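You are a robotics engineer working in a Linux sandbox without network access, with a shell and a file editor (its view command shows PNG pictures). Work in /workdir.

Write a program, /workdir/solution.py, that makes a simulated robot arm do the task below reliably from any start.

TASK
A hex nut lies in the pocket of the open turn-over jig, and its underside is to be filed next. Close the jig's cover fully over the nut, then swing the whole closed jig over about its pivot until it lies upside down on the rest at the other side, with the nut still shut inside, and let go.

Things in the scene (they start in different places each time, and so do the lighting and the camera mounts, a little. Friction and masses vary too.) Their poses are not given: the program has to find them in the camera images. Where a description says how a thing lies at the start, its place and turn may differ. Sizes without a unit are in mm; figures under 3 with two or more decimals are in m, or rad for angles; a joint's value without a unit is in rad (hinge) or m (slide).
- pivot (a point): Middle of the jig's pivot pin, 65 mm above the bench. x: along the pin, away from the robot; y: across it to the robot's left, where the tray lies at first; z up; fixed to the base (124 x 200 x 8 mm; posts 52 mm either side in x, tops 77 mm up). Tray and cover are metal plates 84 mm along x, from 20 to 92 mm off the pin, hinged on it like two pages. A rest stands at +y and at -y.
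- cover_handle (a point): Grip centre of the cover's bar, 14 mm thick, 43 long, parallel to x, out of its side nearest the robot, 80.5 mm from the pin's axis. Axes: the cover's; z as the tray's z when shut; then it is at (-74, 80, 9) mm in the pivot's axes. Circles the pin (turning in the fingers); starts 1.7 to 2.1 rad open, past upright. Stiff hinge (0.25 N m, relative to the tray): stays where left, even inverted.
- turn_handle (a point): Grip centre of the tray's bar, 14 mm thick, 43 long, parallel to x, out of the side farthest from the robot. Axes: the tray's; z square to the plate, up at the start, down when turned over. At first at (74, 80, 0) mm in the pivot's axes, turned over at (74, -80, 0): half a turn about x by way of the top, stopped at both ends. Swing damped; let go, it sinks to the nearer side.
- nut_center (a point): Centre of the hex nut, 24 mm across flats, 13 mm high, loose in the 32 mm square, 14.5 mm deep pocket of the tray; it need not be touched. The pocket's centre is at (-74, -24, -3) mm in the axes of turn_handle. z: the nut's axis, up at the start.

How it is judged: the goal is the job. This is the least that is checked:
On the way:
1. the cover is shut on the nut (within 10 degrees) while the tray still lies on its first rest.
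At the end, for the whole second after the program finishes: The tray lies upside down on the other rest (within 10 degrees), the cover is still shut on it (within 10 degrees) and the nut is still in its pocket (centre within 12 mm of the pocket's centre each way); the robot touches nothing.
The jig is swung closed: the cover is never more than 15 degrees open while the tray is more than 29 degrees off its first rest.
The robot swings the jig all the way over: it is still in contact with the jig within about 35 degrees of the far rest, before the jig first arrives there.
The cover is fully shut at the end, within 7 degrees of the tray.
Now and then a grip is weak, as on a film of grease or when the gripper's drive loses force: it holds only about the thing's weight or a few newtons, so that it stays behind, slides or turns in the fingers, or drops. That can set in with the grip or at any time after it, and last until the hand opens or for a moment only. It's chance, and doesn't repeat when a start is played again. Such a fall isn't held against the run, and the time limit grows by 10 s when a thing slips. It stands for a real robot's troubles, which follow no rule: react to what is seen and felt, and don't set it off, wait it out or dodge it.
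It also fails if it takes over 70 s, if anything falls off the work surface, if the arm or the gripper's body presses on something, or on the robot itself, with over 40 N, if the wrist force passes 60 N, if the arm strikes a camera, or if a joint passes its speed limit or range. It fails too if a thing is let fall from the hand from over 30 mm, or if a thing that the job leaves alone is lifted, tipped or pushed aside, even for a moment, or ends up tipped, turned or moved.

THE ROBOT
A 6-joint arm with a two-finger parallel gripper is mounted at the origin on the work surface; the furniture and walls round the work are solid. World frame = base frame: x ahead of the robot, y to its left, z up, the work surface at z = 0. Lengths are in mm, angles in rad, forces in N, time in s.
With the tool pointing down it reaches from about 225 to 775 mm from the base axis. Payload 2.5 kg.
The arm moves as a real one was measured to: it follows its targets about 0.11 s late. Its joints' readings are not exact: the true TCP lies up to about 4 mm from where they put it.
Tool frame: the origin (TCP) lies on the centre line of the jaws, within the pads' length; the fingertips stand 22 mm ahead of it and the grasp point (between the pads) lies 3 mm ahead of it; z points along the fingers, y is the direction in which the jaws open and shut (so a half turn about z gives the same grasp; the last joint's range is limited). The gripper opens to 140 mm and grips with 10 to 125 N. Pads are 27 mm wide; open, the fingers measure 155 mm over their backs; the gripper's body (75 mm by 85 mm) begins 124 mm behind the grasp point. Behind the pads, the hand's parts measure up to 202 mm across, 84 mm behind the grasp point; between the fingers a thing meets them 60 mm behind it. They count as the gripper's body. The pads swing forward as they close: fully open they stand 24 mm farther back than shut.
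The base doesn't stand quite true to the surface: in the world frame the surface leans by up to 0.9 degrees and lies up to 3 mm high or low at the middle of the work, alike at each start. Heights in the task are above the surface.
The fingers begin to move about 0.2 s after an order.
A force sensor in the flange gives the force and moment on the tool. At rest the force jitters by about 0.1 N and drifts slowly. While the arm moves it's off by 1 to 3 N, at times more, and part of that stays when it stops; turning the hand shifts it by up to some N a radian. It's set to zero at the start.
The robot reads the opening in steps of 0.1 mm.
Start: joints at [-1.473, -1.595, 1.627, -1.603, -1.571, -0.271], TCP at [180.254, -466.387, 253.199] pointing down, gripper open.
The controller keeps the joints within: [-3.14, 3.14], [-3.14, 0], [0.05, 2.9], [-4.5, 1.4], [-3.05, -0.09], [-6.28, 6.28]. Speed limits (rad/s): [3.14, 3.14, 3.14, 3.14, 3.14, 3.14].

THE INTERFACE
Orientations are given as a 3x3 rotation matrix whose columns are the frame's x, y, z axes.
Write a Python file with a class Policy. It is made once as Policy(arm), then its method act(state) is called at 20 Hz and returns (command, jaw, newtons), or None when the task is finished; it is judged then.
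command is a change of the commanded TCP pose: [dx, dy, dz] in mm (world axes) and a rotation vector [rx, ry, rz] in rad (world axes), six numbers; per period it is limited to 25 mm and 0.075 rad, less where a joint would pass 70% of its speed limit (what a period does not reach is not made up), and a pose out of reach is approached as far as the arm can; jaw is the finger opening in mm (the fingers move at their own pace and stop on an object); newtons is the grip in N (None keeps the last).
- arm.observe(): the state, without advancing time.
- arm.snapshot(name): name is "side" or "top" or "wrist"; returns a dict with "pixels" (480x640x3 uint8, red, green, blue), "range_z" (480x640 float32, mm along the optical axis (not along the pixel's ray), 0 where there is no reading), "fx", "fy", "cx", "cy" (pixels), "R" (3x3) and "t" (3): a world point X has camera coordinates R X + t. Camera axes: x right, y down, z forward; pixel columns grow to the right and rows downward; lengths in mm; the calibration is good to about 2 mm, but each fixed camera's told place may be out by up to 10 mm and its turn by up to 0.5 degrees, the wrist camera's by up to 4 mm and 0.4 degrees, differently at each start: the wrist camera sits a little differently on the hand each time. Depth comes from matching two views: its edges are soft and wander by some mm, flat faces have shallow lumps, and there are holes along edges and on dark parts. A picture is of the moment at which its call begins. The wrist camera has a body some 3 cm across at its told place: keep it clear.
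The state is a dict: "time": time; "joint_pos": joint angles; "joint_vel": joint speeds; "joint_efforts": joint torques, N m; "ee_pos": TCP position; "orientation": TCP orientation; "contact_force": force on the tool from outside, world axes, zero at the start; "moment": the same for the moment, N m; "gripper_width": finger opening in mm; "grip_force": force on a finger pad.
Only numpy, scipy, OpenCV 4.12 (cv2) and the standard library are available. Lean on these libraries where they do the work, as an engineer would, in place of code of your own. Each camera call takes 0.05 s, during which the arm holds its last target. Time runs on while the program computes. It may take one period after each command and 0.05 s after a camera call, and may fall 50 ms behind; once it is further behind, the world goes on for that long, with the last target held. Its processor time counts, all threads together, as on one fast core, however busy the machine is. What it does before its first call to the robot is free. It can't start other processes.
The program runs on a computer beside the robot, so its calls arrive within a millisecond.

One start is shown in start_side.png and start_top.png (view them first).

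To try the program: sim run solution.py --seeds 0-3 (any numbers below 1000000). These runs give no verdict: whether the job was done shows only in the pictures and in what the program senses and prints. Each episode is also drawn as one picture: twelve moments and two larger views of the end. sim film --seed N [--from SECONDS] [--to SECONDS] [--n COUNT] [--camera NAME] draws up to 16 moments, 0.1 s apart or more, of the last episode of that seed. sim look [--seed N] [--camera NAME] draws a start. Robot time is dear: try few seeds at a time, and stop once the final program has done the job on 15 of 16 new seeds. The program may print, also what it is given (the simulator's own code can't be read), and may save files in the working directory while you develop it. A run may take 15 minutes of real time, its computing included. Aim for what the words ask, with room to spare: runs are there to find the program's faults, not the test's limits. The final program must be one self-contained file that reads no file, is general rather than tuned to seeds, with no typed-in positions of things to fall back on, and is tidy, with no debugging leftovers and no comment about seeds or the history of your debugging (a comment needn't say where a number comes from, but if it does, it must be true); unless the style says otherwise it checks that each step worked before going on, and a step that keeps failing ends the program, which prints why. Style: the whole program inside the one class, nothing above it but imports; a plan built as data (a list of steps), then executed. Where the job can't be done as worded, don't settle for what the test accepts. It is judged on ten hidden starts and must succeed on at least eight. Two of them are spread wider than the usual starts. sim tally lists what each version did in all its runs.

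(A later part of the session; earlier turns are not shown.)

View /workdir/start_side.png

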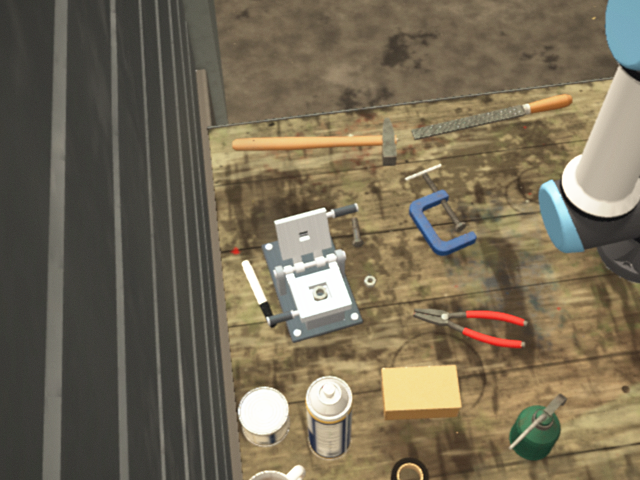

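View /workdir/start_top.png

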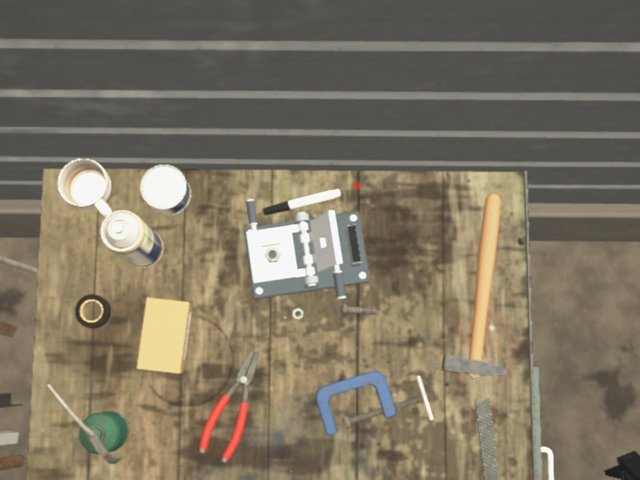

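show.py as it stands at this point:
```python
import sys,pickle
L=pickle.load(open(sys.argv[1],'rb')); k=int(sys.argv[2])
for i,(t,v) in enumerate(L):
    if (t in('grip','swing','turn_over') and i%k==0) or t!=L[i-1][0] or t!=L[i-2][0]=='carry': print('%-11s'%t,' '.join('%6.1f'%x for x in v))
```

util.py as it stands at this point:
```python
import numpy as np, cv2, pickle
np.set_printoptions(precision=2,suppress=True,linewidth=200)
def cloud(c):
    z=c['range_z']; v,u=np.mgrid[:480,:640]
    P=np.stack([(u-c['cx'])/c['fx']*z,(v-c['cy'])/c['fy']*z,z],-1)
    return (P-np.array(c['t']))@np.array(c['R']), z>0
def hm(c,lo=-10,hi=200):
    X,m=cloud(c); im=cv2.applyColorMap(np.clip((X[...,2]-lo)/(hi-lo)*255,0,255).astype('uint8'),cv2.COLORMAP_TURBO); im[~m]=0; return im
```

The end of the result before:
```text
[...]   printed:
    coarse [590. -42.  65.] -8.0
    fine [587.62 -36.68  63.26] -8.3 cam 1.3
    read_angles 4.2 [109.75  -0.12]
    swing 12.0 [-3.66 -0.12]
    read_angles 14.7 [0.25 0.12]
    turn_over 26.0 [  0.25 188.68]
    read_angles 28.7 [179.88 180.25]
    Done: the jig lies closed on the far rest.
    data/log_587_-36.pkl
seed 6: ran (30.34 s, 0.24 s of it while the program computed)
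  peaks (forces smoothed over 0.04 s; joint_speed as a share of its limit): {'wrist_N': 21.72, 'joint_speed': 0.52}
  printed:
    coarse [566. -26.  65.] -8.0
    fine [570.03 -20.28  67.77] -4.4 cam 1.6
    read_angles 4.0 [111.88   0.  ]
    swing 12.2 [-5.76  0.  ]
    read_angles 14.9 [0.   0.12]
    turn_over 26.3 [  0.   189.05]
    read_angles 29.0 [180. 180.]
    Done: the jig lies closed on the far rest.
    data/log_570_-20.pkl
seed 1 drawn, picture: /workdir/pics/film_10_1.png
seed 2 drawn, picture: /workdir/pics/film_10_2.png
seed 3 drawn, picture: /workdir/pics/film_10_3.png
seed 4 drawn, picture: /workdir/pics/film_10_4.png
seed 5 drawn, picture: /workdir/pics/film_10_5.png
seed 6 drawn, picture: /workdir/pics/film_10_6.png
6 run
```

```bash
cd /workdir; python3 show.py data/log_581_-56.pkl 6 | grep -v grip | tail -45
cat > inj.py <<'E'

Logged=Policy
class Policy(Logged):
    n={'cover':0,'tray':0}; leaf=None
    def swing(s,leaf,goal,*a):
        s.n[leaf]+=1; s.leaf=leaf
        if MODE==1 and leaf=='tray' and s.n[leaf]==1:
            for c in Logged.swing(s,leaf,goal,*a):
                yield c
                if s.angles['tray']>1.2: raise s.Fault('injected jam')
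        yield from Logged.swing(s,leaf,goal,*a)
    def act(s,st):
        r=Logged.act(s,st)
        if r and s.tag in('swing','turn_over'):
            a=s.angles[s.leaf]; n=s.n[s.leaf]
            if MODE==0 and (s.leaf=='cover' and n==1 or s.leaf=='tray' and (n==1 and a<.7 or n==2 and a>.6)): r=(r[0],14.5,r[2])
            if MODE==1 and s.leaf=='tray' and n==3 and a>.2: r=(r[0],15,r[2])
        return r
E
for m in 0 1; do (echo MODE=$m; cat solution.py devtail.py inj.py) > devinj.py; sim run devinj.py --seeds $((7+m));  python3 show.py $(ls -t data/log*|head -1) 8 | grep -E 'swing|turn_over|let_go'; done
```

```bash
cd /workdir; cat > off.py <<'E'
from util import *
import glob,solution
from scipy.spatial.transform import Rotation as Rot
class A:
    def snapshot(s,n): return s.d[n]
rng=np.random.default_rng(0)
for f in sorted(glob.glob('data/p1*')):
    d=pickle.load(open(f,'rb')); a=A(); a.d={'top':d['top'],'wrist':d['w1']}
    p=solution.Policy(a); p.find_jig(); p.fit_jig(); p0=p.pivot.copy(); y0=np.arctan2(p.axes[1,0],p.axes[0,0])
    E=[]
    for i in range(30):
        e=rng.uniform(-1,1,3)*[20,20,.25]
        p.pivot=np.r_[p0[:2]+e[:2],65]; p.axes=Rot.from_euler('z',y0+e[2]).as_matrix()
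        try: p.fit_jig(); E.append(np.r_[p.pivot-p0,np.degrees(np.arctan2(p.axes[1,0],p.axes[0,0])-y0)])
        except p.Fault as x: print(e,x)
    print('worst',np.abs(E).max(0))
    X,m=cloud(d['top']); t=dict(d['top']); t['range_z']=np.where(np.linalg.norm(X[...,:2]-p0[:2],axis=2)<130,0,t['range_z']); a.d['top']=t
    o=cv2.minMaxLoc; S=[]
    cv2.minMaxLoc=lambda x:(S.append(o(x)[1]),o(x))[1]
    try: p.find_jig()
    except p.Fault as x: print(x)
    cv2.minMaxLoc=o; print('best false match',max(S))
E
python3 off.py
```

```text
swing          9.4  -74.0   53.3   56.1  -73.6   47.1   61.0    1.8   -6.4    3.4   13.1   21.5   42.0    0.0   -2.0
swing          9.7  -74.0   62.5   46.5  -73.6   57.1   52.2    1.9   -6.0    4.9   13.1   21.8   32.6    0.0   -1.7
swing         10.0  -74.0   70.0   35.5  -73.6   65.4   41.9    2.0   -6.5    4.5   13.1   22.3   23.1    0.0   -1.9
swing         10.3  -74.0   75.5   23.4  -73.6   72.0   30.3    1.4   -5.6    6.3   13.1   22.9   13.7    0.0   -1.4
swing         10.6  -74.0   78.0   15.3  -73.5   76.4   19.5    2.2   -3.5    4.7   13.1   23.5    7.7    0.0   -0.8
swing         10.9  -74.0   78.8   11.5  -73.6   78.1   13.8    1.5   -1.4    5.9   13.1   23.8    4.9    0.0   -0.3
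swing         11.2  -74.0   79.4    8.5  -73.6   78.8   10.6    0.6   -0.6    6.3   13.1   23.9    2.6    0.0    0.0
swing         11.5  -74.0   79.8    5.3  -73.6   79.5    7.4    1.2    0.3    6.2   13.1   24.1    0.4    0.0    0.4
swing         11.8  -74.0   80.1    2.2  -73.6   80.0    4.2    0.6    1.7    6.3   13.1   24.2   -1.8    0.0    0.7
swing         12.1  -74.0   80.3   -0.9  -73.6   80.4    1.1    1.3    2.7    6.2   13.1   24.4   -4.1    0.0    1.1
let_go        12.4  -73.6   80.7   -1.9  -73.6   80.7   -1.9   -4.3    6.3   19.9   13.1   25.8    0.0    0.0    2.2
go_to_view    14.1  -71.6   79.7  150.0  -73.5   80.7  150.0    1.1   -0.4   -0.2   45.0    0.0    0.0    0.0    0.1
read_angles   15.0   39.9   20.0  149.9   39.9   20.0  149.9    0.5   -0.5    0.1  140.0    0.0    0.0    0.0    0.0
reach         15.2   41.1   22.1  149.9   40.0   20.0  150.0    0.3   -0.7    0.1  140.0    0.0    0.1   -0.1    0.1
turn_over     18.6   74.0   80.0   -7.9   74.1   80.2   -8.0   -0.9    2.0    1.7   13.1   21.9    0.1    0.0    0.6
turn_over     18.8   74.0   79.9   -3.1   74.0   80.3   -6.8    2.3    0.2   -5.0   13.1   21.3    0.1    3.5    0.4
turn_over     19.1   74.0   78.2    9.1   74.0   79.7    2.1    2.1    0.1   -8.3   13.1   20.8    0.1   12.3    0.7
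turn_over     19.4   74.1   74.3   21.7   74.1   77.3   14.9    2.6    3.6   -6.2   13.1   20.4    0.1   21.8    1.6
turn_over     19.7   74.1   68.7   33.6   74.2   73.1   27.2    0.9    9.0   -4.1   13.1   20.3    0.1   31.2    3.1
turn_over     20.0   74.1   61.7   44.8   74.2   67.2   39.0   -0.5   12.3   -0.5   13.1   20.1    0.1   40.7    4.2
turn_over     20.3   74.1   53.3   55.1   74.3   59.6   50.0   -1.0   11.9    1.9   13.1   19.8    0.1   50.2    4.2
turn_over     20.6   74.0   43.4   63.9   74.3   50.4   59.8   -3.8   11.2    5.6   13.1   19.7    0.1   59.6    4.4
turn_over     20.9   73.9   32.4   71.3   74.3   39.7   68.3   -3.5   11.1    8.1   13.1   19.4    0.1   69.1    4.0
turn_over     21.2   73.8   20.2   76.7   74.2   27.8   74.9   -4.1    9.6    9.1   13.1   19.1    0.1   78.5    3.5
turn_over     21.5   73.7    7.3   79.6   74.1   14.8   79.2   -0.9    6.1    5.8   13.1   18.5    0.1   88.0    2.4
turn_over     21.8   73.7   -5.8   79.4   74.0    1.5   80.2   -0.4    4.7    5.4   13.1   18.5    0.1   97.4    1.8
turn_over     22.1   73.7  -18.7   76.6   74.0  -11.7   78.7   -0.1    3.2    2.4   13.1   18.7    0.1  106.9    1.5
turn_over     22.4   73.7  -31.0   71.8   73.9  -24.4   74.8   -0.5    2.3    1.9   13.1   19.0    0.1  116.3    1.2
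turn_over     22.7   73.7  -42.3   65.0   73.9  -36.3   68.9   -0.3    1.4    2.2   13.1   19.4    0.1  125.8    1.1
turn_over     23.0   73.7  -52.3   56.4   73.8  -47.1   61.2   -1.5    2.2    2.0   13.1   19.8    0.1  135.2    1.0
turn_over     23.3   73.7  -60.8   46.3   73.7  -56.6   51.9   -3.2    0.8    2.3   13.1   20.4    0.1  144.7    0.6
turn_over     23.6   73.7  -67.5   35.0   73.6  -64.6   41.3   -3.0   -2.5    3.5   13.1   21.0    0.1  154.1   -0.1
turn_over     23.9   73.6  -72.6   22.8   73.6  -70.9   29.7   -2.6   -4.5    3.4   13.1   21.5    0.1  163.6   -0.9
turn_over     24.2   73.6  -75.5   12.8   73.5  -75.4   17.8   -2.8   -6.3    3.2   13.1   22.0    0.1  171.1   -1.7
turn_over     24.5   73.6  -77.0    8.2   73.5  -77.4   10.7   -1.7   -6.1    1.2   13.1   22.2    0.1  174.5   -1.4
turn_over     24.8   73.6  -77.7    5.1   73.5  -78.2    7.1   -2.6   -4.6    1.4   13.1   22.3    0.1  176.7   -1.1
turn_over     25.1   73.6  -78.2    2.0   73.4  -78.7    4.0   -2.2   -4.5    1.6   13.1   22.4    0.1  178.9   -1.0
turn_over     25.4   73.6  -78.5   -1.1   73.4  -79.1    0.8   -3.2   -4.4    1.7   13.1   22.5    0.1  181.2   -1.0
turn_over     25.7   73.6  -78.8   -4.3   73.4  -79.4   -2.3   -2.1   -5.2    1.1   13.1   22.6    0.1  183.4   -1.1
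turn_over     26.0   73.6  -78.9   -7.4   73.4  -79.6   -5.5   -2.5   -5.6    0.7   13.1   22.7    0.1  185.6   -1.1
turn_over     26.3   73.6  -79.0  -10.5   73.4  -79.7   -8.6   -1.9   -5.0    0.7   13.1   22.8    0.1  187.9   -1.1
let_go        26.5   73.4  -79.8  -10.3   73.4  -79.8  -10.3   -8.0   -1.8   12.2   13.1   24.0    0.0    0.0   -0.1
go_to_view    28.2   72.6  -77.5  150.0   73.5  -79.9  150.1    0.5   -0.8   -1.3   45.0    0.0    0.0    0.0    0.1
read_angles   29.0   40.2   19.9  150.2   40.2   19.9  150.2    0.8   -0.1   -0.9  140.0    0.0    0.0    0.0    0.1
check_cover_shut   29.2   40.2   19.9  150.2   40.1   20.0  150.1    0.5    0.2   -1.0  140.0    0.0  180.0  180.1    0.1
seed 7: ran (49.58 s, 0.28 s of it while the program computed)
  peaks (forces smoothed over 0.04 s; joint_speed as a share of its limit): {'wrist_N': 47.5, 'joint_speed': 0.52}
  printed:
    coarse [578. -14.  65.] -12.0
    fine [580.78 -11.65  64.17] -9.9 cam -0.7
    read_angles 4.2 [101.88  -0.12]
    swing 13.0 [-14.09  -0.12]
    read_angles 15.9 [7.25 0.  ]
    15.9 s, shut the cover: the cover is 7 degrees open
    swing 20.4 [-1.66  0.  ]
    read_angles 23.1 [0.12 0.  ]
    31.8 s, turn the jig over: the bar does not follow the hand
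    turn_over 31.8 [0.12 5.65]
    read_angles 34.2 [0.12 0.  ]
    34.2 s, turn the jig over: the tray is 180 degrees off its rest
    turn_over 45.5 [  0.12 188.65]
    read_angles 48.2 [180.13 180.  ]
    Done: the jig lies closed on the far rest.
    data/log_580_-11.pkl
seed 7 drawn, picture: /workdir/pics/film_11_7.png
1 run
swing          6.9  -74.0  -25.0   68.5  -74.0  -25.2   68.4    0.4    1.3   -0.2   13.1   22.7  101.7   -0.1    0.2
swing          7.0  -74.0  -24.6   68.7  -74.0  -25.1   68.5    0.4    1.4    0.2   13.1   22.7  101.4   -0.1    0.2
swing          7.4  -74.0  -12.6   71.5  -74.0  -19.2   70.4   -1.4   -4.4    2.8   14.5    2.3   92.6   -0.1   -1.6
swing          7.8  -74.0    5.1   72.6  -73.6   -2.2   73.1    1.7   -3.9    2.3   14.5    1.9   80.0   -0.1   -1.3
swing          8.2  -74.0   22.5   69.5  -73.7   15.5   71.4    0.3   -3.7    1.5   14.5    1.5   67.4   -0.1   -1.1
swing          8.6  -74.0   38.8   62.8  -73.8   32.4   66.0    0.7   -2.6    3.1   14.5    1.3   54.7   -0.1   -0.9
swing          9.0  -74.0   53.2   52.6  -73.8   47.7   57.0    0.8   -1.6    2.0   14.5    1.2   42.1   -0.1   -0.8
swing          9.4  -74.0   65.1   39.5  -73.8   60.6   45.0   -0.1   -2.4    1.8   14.5    1.1   29.5   -0.1   -0.8
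swing          9.8  -74.0   73.9   24.1  -73.8   70.6   30.4    0.1   -1.9    0.5   14.5    1.1   16.9   -0.1   -0.8
swing         10.2  -74.0   78.0   11.9  -73.8   76.8   15.5   -0.7   -2.9    0.9   14.5    1.1    7.7   -0.1   -0.8
swing         10.6  -74.0   79.1    7.0  -73.8   78.5    8.8   -0.1   -2.1    1.9   14.5    1.2    4.2   -0.1   -0.8
swing         11.0  -74.0   79.8    2.9  -73.8   79.3    4.7    0.6   -1.8    1.9   14.5    1.2    1.2   -0.1   -0.8
swing         11.4  -74.0   80.2   -1.3  -73.8   79.8    0.5    1.2   -3.4    1.4   14.5    1.2   -1.8   -0.1   -0.9
swing         11.8  -74.0   80.4   -5.5  -73.8   80.0   -3.7    0.7   -2.9    1.5   14.5    1.2   -4.8   -0.1   -0.8
swing         12.2  -74.0   80.4   -9.6  -73.8   80.1   -7.9    0.8   -3.0    1.7   14.5    1.2   -7.8   -0.1   -0.8
swing         12.6  -74.0   80.2  -13.8  -73.8   80.0  -12.1   -0.2   -2.2    1.1   14.5    1.0  -10.7   -0.1   -0.7
swing         13.0  -74.0   79.7  -18.0  -73.9   79.9  -16.3   -0.1    0.0    0.4   14.5    0.1  -13.7   -0.1   -0.2
let_go        13.0  -74.0   79.8  -16.9  -74.0   79.8  -16.9   -0.2    0.3    0.2   14.5    0.0    0.0    0.0   -0.1
swing         19.2  -74.0   79.3   10.8  -74.0   79.6   11.2   -0.2    4.7    0.7   13.1   22.2    7.1    0.0    1.3
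swing         19.5  -74.0   80.0    8.0  -73.9   79.9   10.0   -2.1    2.4    4.2   13.1   22.5    5.0    0.0    0.5
swing         19.9  -74.0   80.8    3.9  -73.9   80.7    5.9   -2.6    2.3    5.7   13.1   22.8    2.1    0.0    0.1
swing         20.3  -74.0   81.3   -0.2  -73.9   81.3    1.8   -1.7    1.8    6.0   13.1   22.9   -0.9    0.0    0.0
let_go        20.4  -73.9   81.5    0.2  -73.9   81.5    0.2   -4.2    1.0   10.7   13.1   23.5    0.0    0.0   -0.0
turn_over     26.5   74.0   79.6   -7.8   74.1   79.1   -7.8   -1.5   -3.3    1.9   13.1   21.9    0.1    0.2   -1.2
turn_over     26.8   74.0   79.5   -3.0   74.0   79.3   -6.6    0.5   -1.0   -1.7   14.5    0.8    0.1    3.6   -0.6
turn_over     27.2   74.0   76.7   13.5   74.0   78.5    6.9    1.0    2.4   -3.5   14.5    1.8    0.1   15.6    1.1
turn_over     27.6   74.0   71.8   30.5   74.0   76.1   24.2    1.9   15.6   -0.9   14.5    7.8    0.1   28.2    5.0
turn_over     28.0   74.0   64.9   47.0   74.1   70.9   41.4    0.9   18.9    2.9   14.7    9.6    0.1   40.8    6.3
turn_over     28.4   74.0   56.2   60.5   74.1   63.3   57.0   -1.7   23.6    9.1   12.8   19.8    0.1   51.2    7.7
turn_over     28.8   73.8   47.4   70.4   74.1   54.5   68.6   -3.6   21.9   12.8   12.8   19.6    0.1   58.8    7.2
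turn_over     29.2   73.4   43.8   72.5   74.0   47.7   74.9   -4.8   25.5   23.3   12.8   20.4    0.1   61.8    8.6
turn_over     29.6   73.2   53.7   66.2   73.9   51.7   71.4   -0.9   14.9   14.3   14.7    7.9    0.1   53.4    5.2
turn_over     30.0   73.3   66.6   54.2   73.7   62.5   59.7    2.5    2.7    1.8   14.5    1.2    0.1   40.8    0.7
turn_over     30.4   73.3   76.5   39.8   73.3   73.2   45.6    1.0    0.5   -0.9   14.5    0.2    0.1   28.2    0.1
turn_over     30.8   73.3   82.2   23.2   73.3   79.0   29.6   -1.3  -12.4   -0.9   12.5   19.3    0.1   15.6   -4.2
turn_over     31.2   72.0   81.7   12.7   73.8   79.9   17.4  -15.7  -16.4   40.5   12.5   22.8    0.1    8.3   -5.8
turn_over     31.6   72.0   80.9    9.7   74.1   79.6   15.2  -10.3  -11.3   44.2   12.5   23.9    0.1    6.3   -4.0
let_go        31.8   74.4   79.5   14.0   74.4   79.5   14.0   -9.2   -9.7   45.9   12.5   24.5    0.0    0.0   -3.6
turn_over     37.6   74.0   79.8   -7.8   73.9   79.2   -8.0   -1.6   -3.2    1.4   13.1   21.9    0.1    0.2   -1.3
turn_over     37.7   74.0   79.8   -7.3   73.9   79.2   -8.0   -1.3   -2.8    1.3   13.1   21.9    0.1    0.5   -1.3
turn_over     38.1   74.0   78.7    4.9   73.8   79.0   -1.9    2.9   -1.2   -7.2   13.1   21.0    0.1    9.3   -0.6
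turn_over     38.5   74.1   74.0   21.9   73.9   76.3   14.9    3.5    2.0   -6.9   13.1   20.4    0.1   21.9    0.6
turn_over     38.9   74.2   65.8   37.4   74.0   70.2   31.3    1.9    8.4   -3.9   13.1   20.4    0.1   34.5    2.5
turn_over     39.3   74.2   55.3   51.6   74.0   61.3   46.4    0.2   11.6    1.0   13.1   20.3    0.1   47.1    3.6
turn_over     39.7   74.2   42.4   63.7   74.0   49.5   59.6   -2.0   12.0    5.3   13.1   20.2    0.1   59.7    4.0
turn_over     40.1   74.0   27.5   73.1   73.9   35.2   70.5   -4.0   11.5    9.7   13.1   19.9    0.1   72.3    3.7
turn_over     40.5   73.6   10.8   79.1   73.7   18.7   78.2   -2.1    7.6    7.1   13.1   19.1    0.1   84.9    2.5
turn_over     40.9   73.6   -6.8   79.1   73.5    0.6   79.9   -2.1    4.9    4.0   13.1   19.2    0.1   97.5    1.6
turn_over     41.3   73.6  -23.9   75.0   73.3  -16.9   77.1   -3.1    3.3    4.6   13.1   19.6    0.1  110.2    1.1
turn_over     41.7   73.3  -39.6   67.2   73.1  -33.4   70.6   -2.8    2.3    2.4   13.1   20.1    0.1  122.8    0.8
turn_over     42.1   73.1  -53.2   56.1   72.8  -48.1   60.7   -4.5    0.6    3.9   13.1   20.8    0.1  135.4    0.4
turn_over     42.5   72.7  -64.1   42.4   72.5  -60.5   48.0   -3.9   -1.5    4.1   13.1   21.5    0.1  148.0   -0.4
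turn_over     42.9   72.3  -72.2   26.8   72.3  -70.2   33.1   -4.4   -5.9    5.1   13.1   22.2    0.1  160.6   -1.5
turn_over     43.3   72.2  -76.9   12.8   72.1  -76.7   17.2   -3.4   -7.6    3.0   13.1   22.8    0.1  171.1   -2.1
turn_over     43.7   72.2  -78.5    7.2   72.0  -79.0    8.8   -2.5   -4.3    0.4   13.1   23.0    0.1  175.2   -1.6
turn_over     44.1   72.2  -79.3    3.0   71.9  -79.8    4.6   -2.6   -5.0    2.1   13.1   23.1    0.1  178.2   -1.5
turn_over     44.5   72.2  -79.8   -1.1   71.9  -80.4    0.4   -2.4   -4.3    2.1   13.1   23.3    0.1  181.2   -1.4
turn_over     44.9   72.2  -80.1   -5.3   71.9  -80.8   -3.8   -3.1   -5.1    0.9   13.1   23.5    0.1  184.2   -1.6
turn_over     45.3   72.1  -80.3   -9.5   71.8  -81.0   -8.0   -2.5   -5.7    0.9   13.1   23.6    0.1  187.2   -1.5
let_go        45.5   71.9  -81.1  -10.5   71.9  -81.1  -10.5   -6.8   -4.3    9.1   13.1   24.5    0.0    0.0   -1.4
seed 8: ran (41.47 s, 0.27 s of it while the program computed)
  peaks (forces smoothed over 0.04 s; joint_speed as a share of its limit): {'wrist_N': 24.15, 'joint_speed': 0.49}
  printed:
    coarse [534. -34.  65.] 12.0
    fine [531.5  -23.26  63.38] 11.8 cam -0.9
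    read_angles 4.0 [118.     0.12]
    swing 12.1 [-3.94  0.12]
    read_angles 14.8 [ 0.   -0.12]
    23.1 s, turn the jig over: injected jam
    turn_over 23.1 [0.   5.72]
    read_angles 25.6 [0.12 0.  ]
    25.6 s, turn the jig over: the tray is 180 degrees off its rest
    turn_over 37.4 [  0.12 192.75]
    read_angles 40.1 [180.25 180.  ]
    Done: the jig lies closed on the far rest.
    data/log_531_-23.pkl
seed 8 drawn, picture: /workdir/pics/film_12_8.png
1 run
swing          6.8  -74.0  -45.4   58.6  -74.0  -46.1   58.7   -1.2   -2.7    2.8   13.1   21.7  117.8    0.1   -1.0
swing          7.0  -74.0  -43.6   59.8  -74.0  -45.8   58.9    0.5   -4.5   -0.7   13.1   21.4  116.3    0.1   -1.6
swing          7.4  -74.0  -30.2   66.8  -74.0  -37.4   64.3   -2.4   -9.1    1.7   13.1   21.4  105.5    0.1   -2.9
swing          7.8  -74.1  -13.6   73.0  -73.9  -21.6   71.7   -3.0   -7.5    7.6   13.1   21.2   92.9    0.1   -3.1
swing          8.2  -74.2    3.9   75.7  -74.0   -4.2   75.9   -3.8   -7.1    9.8   13.1   20.6   80.3    0.1   -2.5
swing          8.6  -74.3   21.5   73.9  -73.9   13.9   75.8   -2.0   -5.2    6.6   13.1   20.0   67.7    0.1   -1.9
swing          9.0  -74.3   37.9   67.4  -73.9   31.0   70.8    1.1   -3.7    5.8   13.1   19.7   55.1    0.1   -1.6
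swing          9.4  -74.3   52.5   57.4  -73.9   46.4   62.1    0.7   -3.9    4.8   13.1   19.6   42.5    0.1   -1.7
swing          9.8  -74.3   64.4   44.4  -74.0   59.5   50.1    0.8   -4.4    4.5   13.1   19.7   29.9    0.1   -1.8
swing         10.2  -74.3   73.3   29.1  -74.0   69.4   35.5   -0.5   -4.6    4.1   13.1   20.1   17.3    0.1   -2.1
swing         10.6  -74.3   77.6   16.5  -74.0   75.9   20.6   -0.9   -2.3    5.1   13.1   20.3    7.9    0.1   -1.4
swing         11.0  -74.3   78.7   11.6  -74.0   77.7   13.6   -1.1   -3.0    5.2   13.1   20.6    4.3    0.1   -1.4
swing         11.4  -74.3   79.4    7.5  -74.0   78.5    9.5   -0.4   -2.6    4.9   13.1   20.7    1.3    0.1   -1.3
swing         11.8  -74.3   79.8    3.3  -74.0   79.1    5.3   -1.2   -1.8    6.0   13.1   20.9   -1.7    0.1   -1.1
let_go        12.1  -73.9   79.5    1.9  -73.9   79.5    1.9   -7.2    1.3   20.1   13.1   22.4    0.0    0.0   -0.1
turn_over     18.2   74.0   79.9   -7.9   74.1   79.5   -8.0   -0.0   -2.3    0.9   13.1   22.0    0.0    0.0   -0.7
turn_over     18.3   74.0   79.9   -7.5   74.1   79.5   -8.0   -0.1   -2.5    0.5   13.1   22.0    0.0    0.4   -0.7
turn_over     18.7   74.1   78.8    4.8   74.0   79.4   -1.7    4.0   -2.3   -8.0   13.1   21.2    0.0    9.2   -0.4
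turn_over     19.1   74.1   74.1   21.7   74.1   76.7   15.0    2.0    2.1   -6.0   13.1   20.5    0.0   21.8    1.0
turn_over     19.5   74.1   66.1   37.4   74.2   70.7   31.3    1.8    9.7   -1.8   13.1   20.3    0.0   34.4    3.2
turn_over     19.9   74.1   55.9   51.7   74.3   61.8   46.5   -0.1   11.8    1.7   13.1   20.1    0.0   47.0    3.9
turn_over     20.3   74.1   43.1   64.0   74.4   50.0   59.9   -0.8   11.9    6.1   13.1   19.9    0.0   59.6    4.1
turn_over     20.7   74.1   33.0   71.7   74.4   35.7   70.7   -3.5   11.1    9.6   13.1   19.6    0.0   68.5    3.8
turn_over     21.1   74.1   44.2   66.8   74.4   38.3   69.9    0.3   -2.1    2.3   13.1   18.8    0.0   59.7   -0.9
turn_over     21.5   74.1   58.3   56.3   74.4   52.9   61.1   -0.1   -1.7    2.4   13.1   18.3    0.0   47.1   -0.5
turn_over     21.9   74.1   69.8   43.0   74.4   65.3   48.7   -0.9   -2.3    1.2   13.1   17.5    0.0   34.5   -0.8
turn_over     22.3   74.1   77.7   27.4   74.3   74.3   33.8    0.6   -4.9   -1.4   13.0   17.4    0.0   21.9   -1.9
turn_over     22.7   74.1   81.1   11.5   74.3   79.2   17.2    0.7   -8.0   -0.2   13.0   17.5    0.0   10.3   -2.8
let_go        23.1   74.3   79.7    6.8   74.3   79.7    6.8   -5.1   -5.4   12.3   13.0   18.5    0.0    0.0   -2.0
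turn_over     29.0   74.0   79.9   -7.8   74.0   79.5   -7.9   -0.2   -2.2    0.8   13.1   22.0    0.1    0.2   -0.7
turn_over     29.2   74.0   79.8   -4.4   73.9   79.6   -7.3    2.2   -2.8   -4.3   13.1   21.6    0.1    2.6   -0.8
turn_over     29.6   74.1   77.4   11.4   73.9   78.8    4.4    3.6   -0.8   -7.4   13.1   20.9    0.1   14.0    0.0
turn_over     30.0   74.1   71.4   27.9   73.9   74.9   21.4    0.2    6.6   -2.2   15.1    3.5    0.1   26.6    2.2
turn_over     30.4   74.1   63.3   43.6   74.0   68.3   37.6   -0.6   11.9    2.7   15.1    6.0    0.1   39.2    3.9
turn_over     30.8   74.1   52.5   57.6   74.1   58.8   52.6   -1.3   13.0    4.9   15.1    6.6    0.1   51.9    4.3
turn_over     31.2   74.0   39.3   69.5   74.2   46.2   65.7   -2.8   12.8    9.9   15.1    6.3    0.1   64.5    4.1
turn_over     31.6   74.0   23.3   76.7   74.2   30.3   74.9    2.2    3.7    3.7   15.1    2.3    0.1   77.1    1.5
turn_over     32.0   74.0    5.8   78.8   74.1   12.8   78.6    1.3    2.9    1.0   15.1    1.2    0.1   89.7    0.8
turn_over     32.4   74.0  -11.6   77.0   74.0   -4.9   78.1    0.4    0.8    1.0   15.1    0.6    0.1  102.3    0.4
turn_over     32.8   74.0  -28.3   71.4   74.0  -22.0   73.9    0.9   -1.1    0.6   14.9    0.3    0.1  114.9    0.2
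turn_over     33.2   74.0  -43.3   62.3   73.9  -37.8   66.1    0.8   -0.1   -0.2   14.9    0.0    0.1  127.5    0.1
turn_over     33.6   74.0  -56.0   50.1   73.9  -51.6   55.1    0.4   -1.1    0.9   14.9    0.4    0.1  140.1   -0.3
turn_over     34.0   74.0  -65.9   35.6   73.9  -63.1   41.6   -0.4   -4.3    2.5   14.9    2.0    0.1  152.7   -1.2
turn_over     34.4   74.0  -73.0   19.5   73.9  -71.7   26.2   -1.1   -7.4    1.5   15.1    3.4    0.1  165.3   -2.1
turn_over     34.8   74.0  -76.4    9.0   73.9  -76.7   12.2   -0.2   -7.6    0.8   15.1    3.8    0.1  173.1   -2.4
turn_over     35.2   74.0  -77.8    4.7   73.8  -78.3    6.3    0.1   -5.0   -0.8   15.1    2.6    0.1  176.4   -1.6
turn_over     35.6   74.0  -78.6    0.5   73.8  -79.0    2.1    0.2   -5.5   -0.7   15.1    2.4    0.1  179.3   -1.5
turn_over     36.0   74.0  -79.1   -3.6   73.8  -79.6   -2.1    0.6   -4.6   -1.7   15.1    2.3    0.1  182.3   -1.4
turn_over     36.4   74.0  -79.4   -7.8   73.8  -80.0   -6.2    0.3   -5.4   -1.1   15.1    2.5    0.1  185.3   -1.5
turn_over     36.8   74.0  -79.5  -12.0   73.8  -80.2  -10.5   -0.2   -5.3   -1.3   15.1    2.3    0.1  188.3   -1.4
turn_over     37.2   74.0  -79.2  -16.2   74.1  -80.1  -14.2    0.1   -4.8    3.4   15.1    2.1    0.1  191.3   -1.3
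let_go        37.4   74.2  -80.1  -16.1   74.2  -80.1  -16.1   -0.1   -5.6    3.9   15.1    2.7    0.0    0.0   -1.6
```

```text
Traceback (most recent call last):
  File "/workdir/off.py", line 9, in <module>
    p=solution.Policy(a); p.find_jig(); p.fit_jig(); p0=p.pivot.copy(); y0=np.arctan2(p.axes[1,0],p.axes[0,0])
                                        ~~~~~~~~~^^
  File "/workdir/solution.py", line 199, in fit_jig
    points = self.wrist_cloud()
  File "/workdir/solution.py", line 256, in wrist_cloud
    return self.cloud("wrist") - self.camera_error * self.state["orientation"][:, 1]
                                                     ~~~~~~~~~~^^^^^^^^^^^^^^^
TypeError: 'NoneType' object is not subscriptable
```

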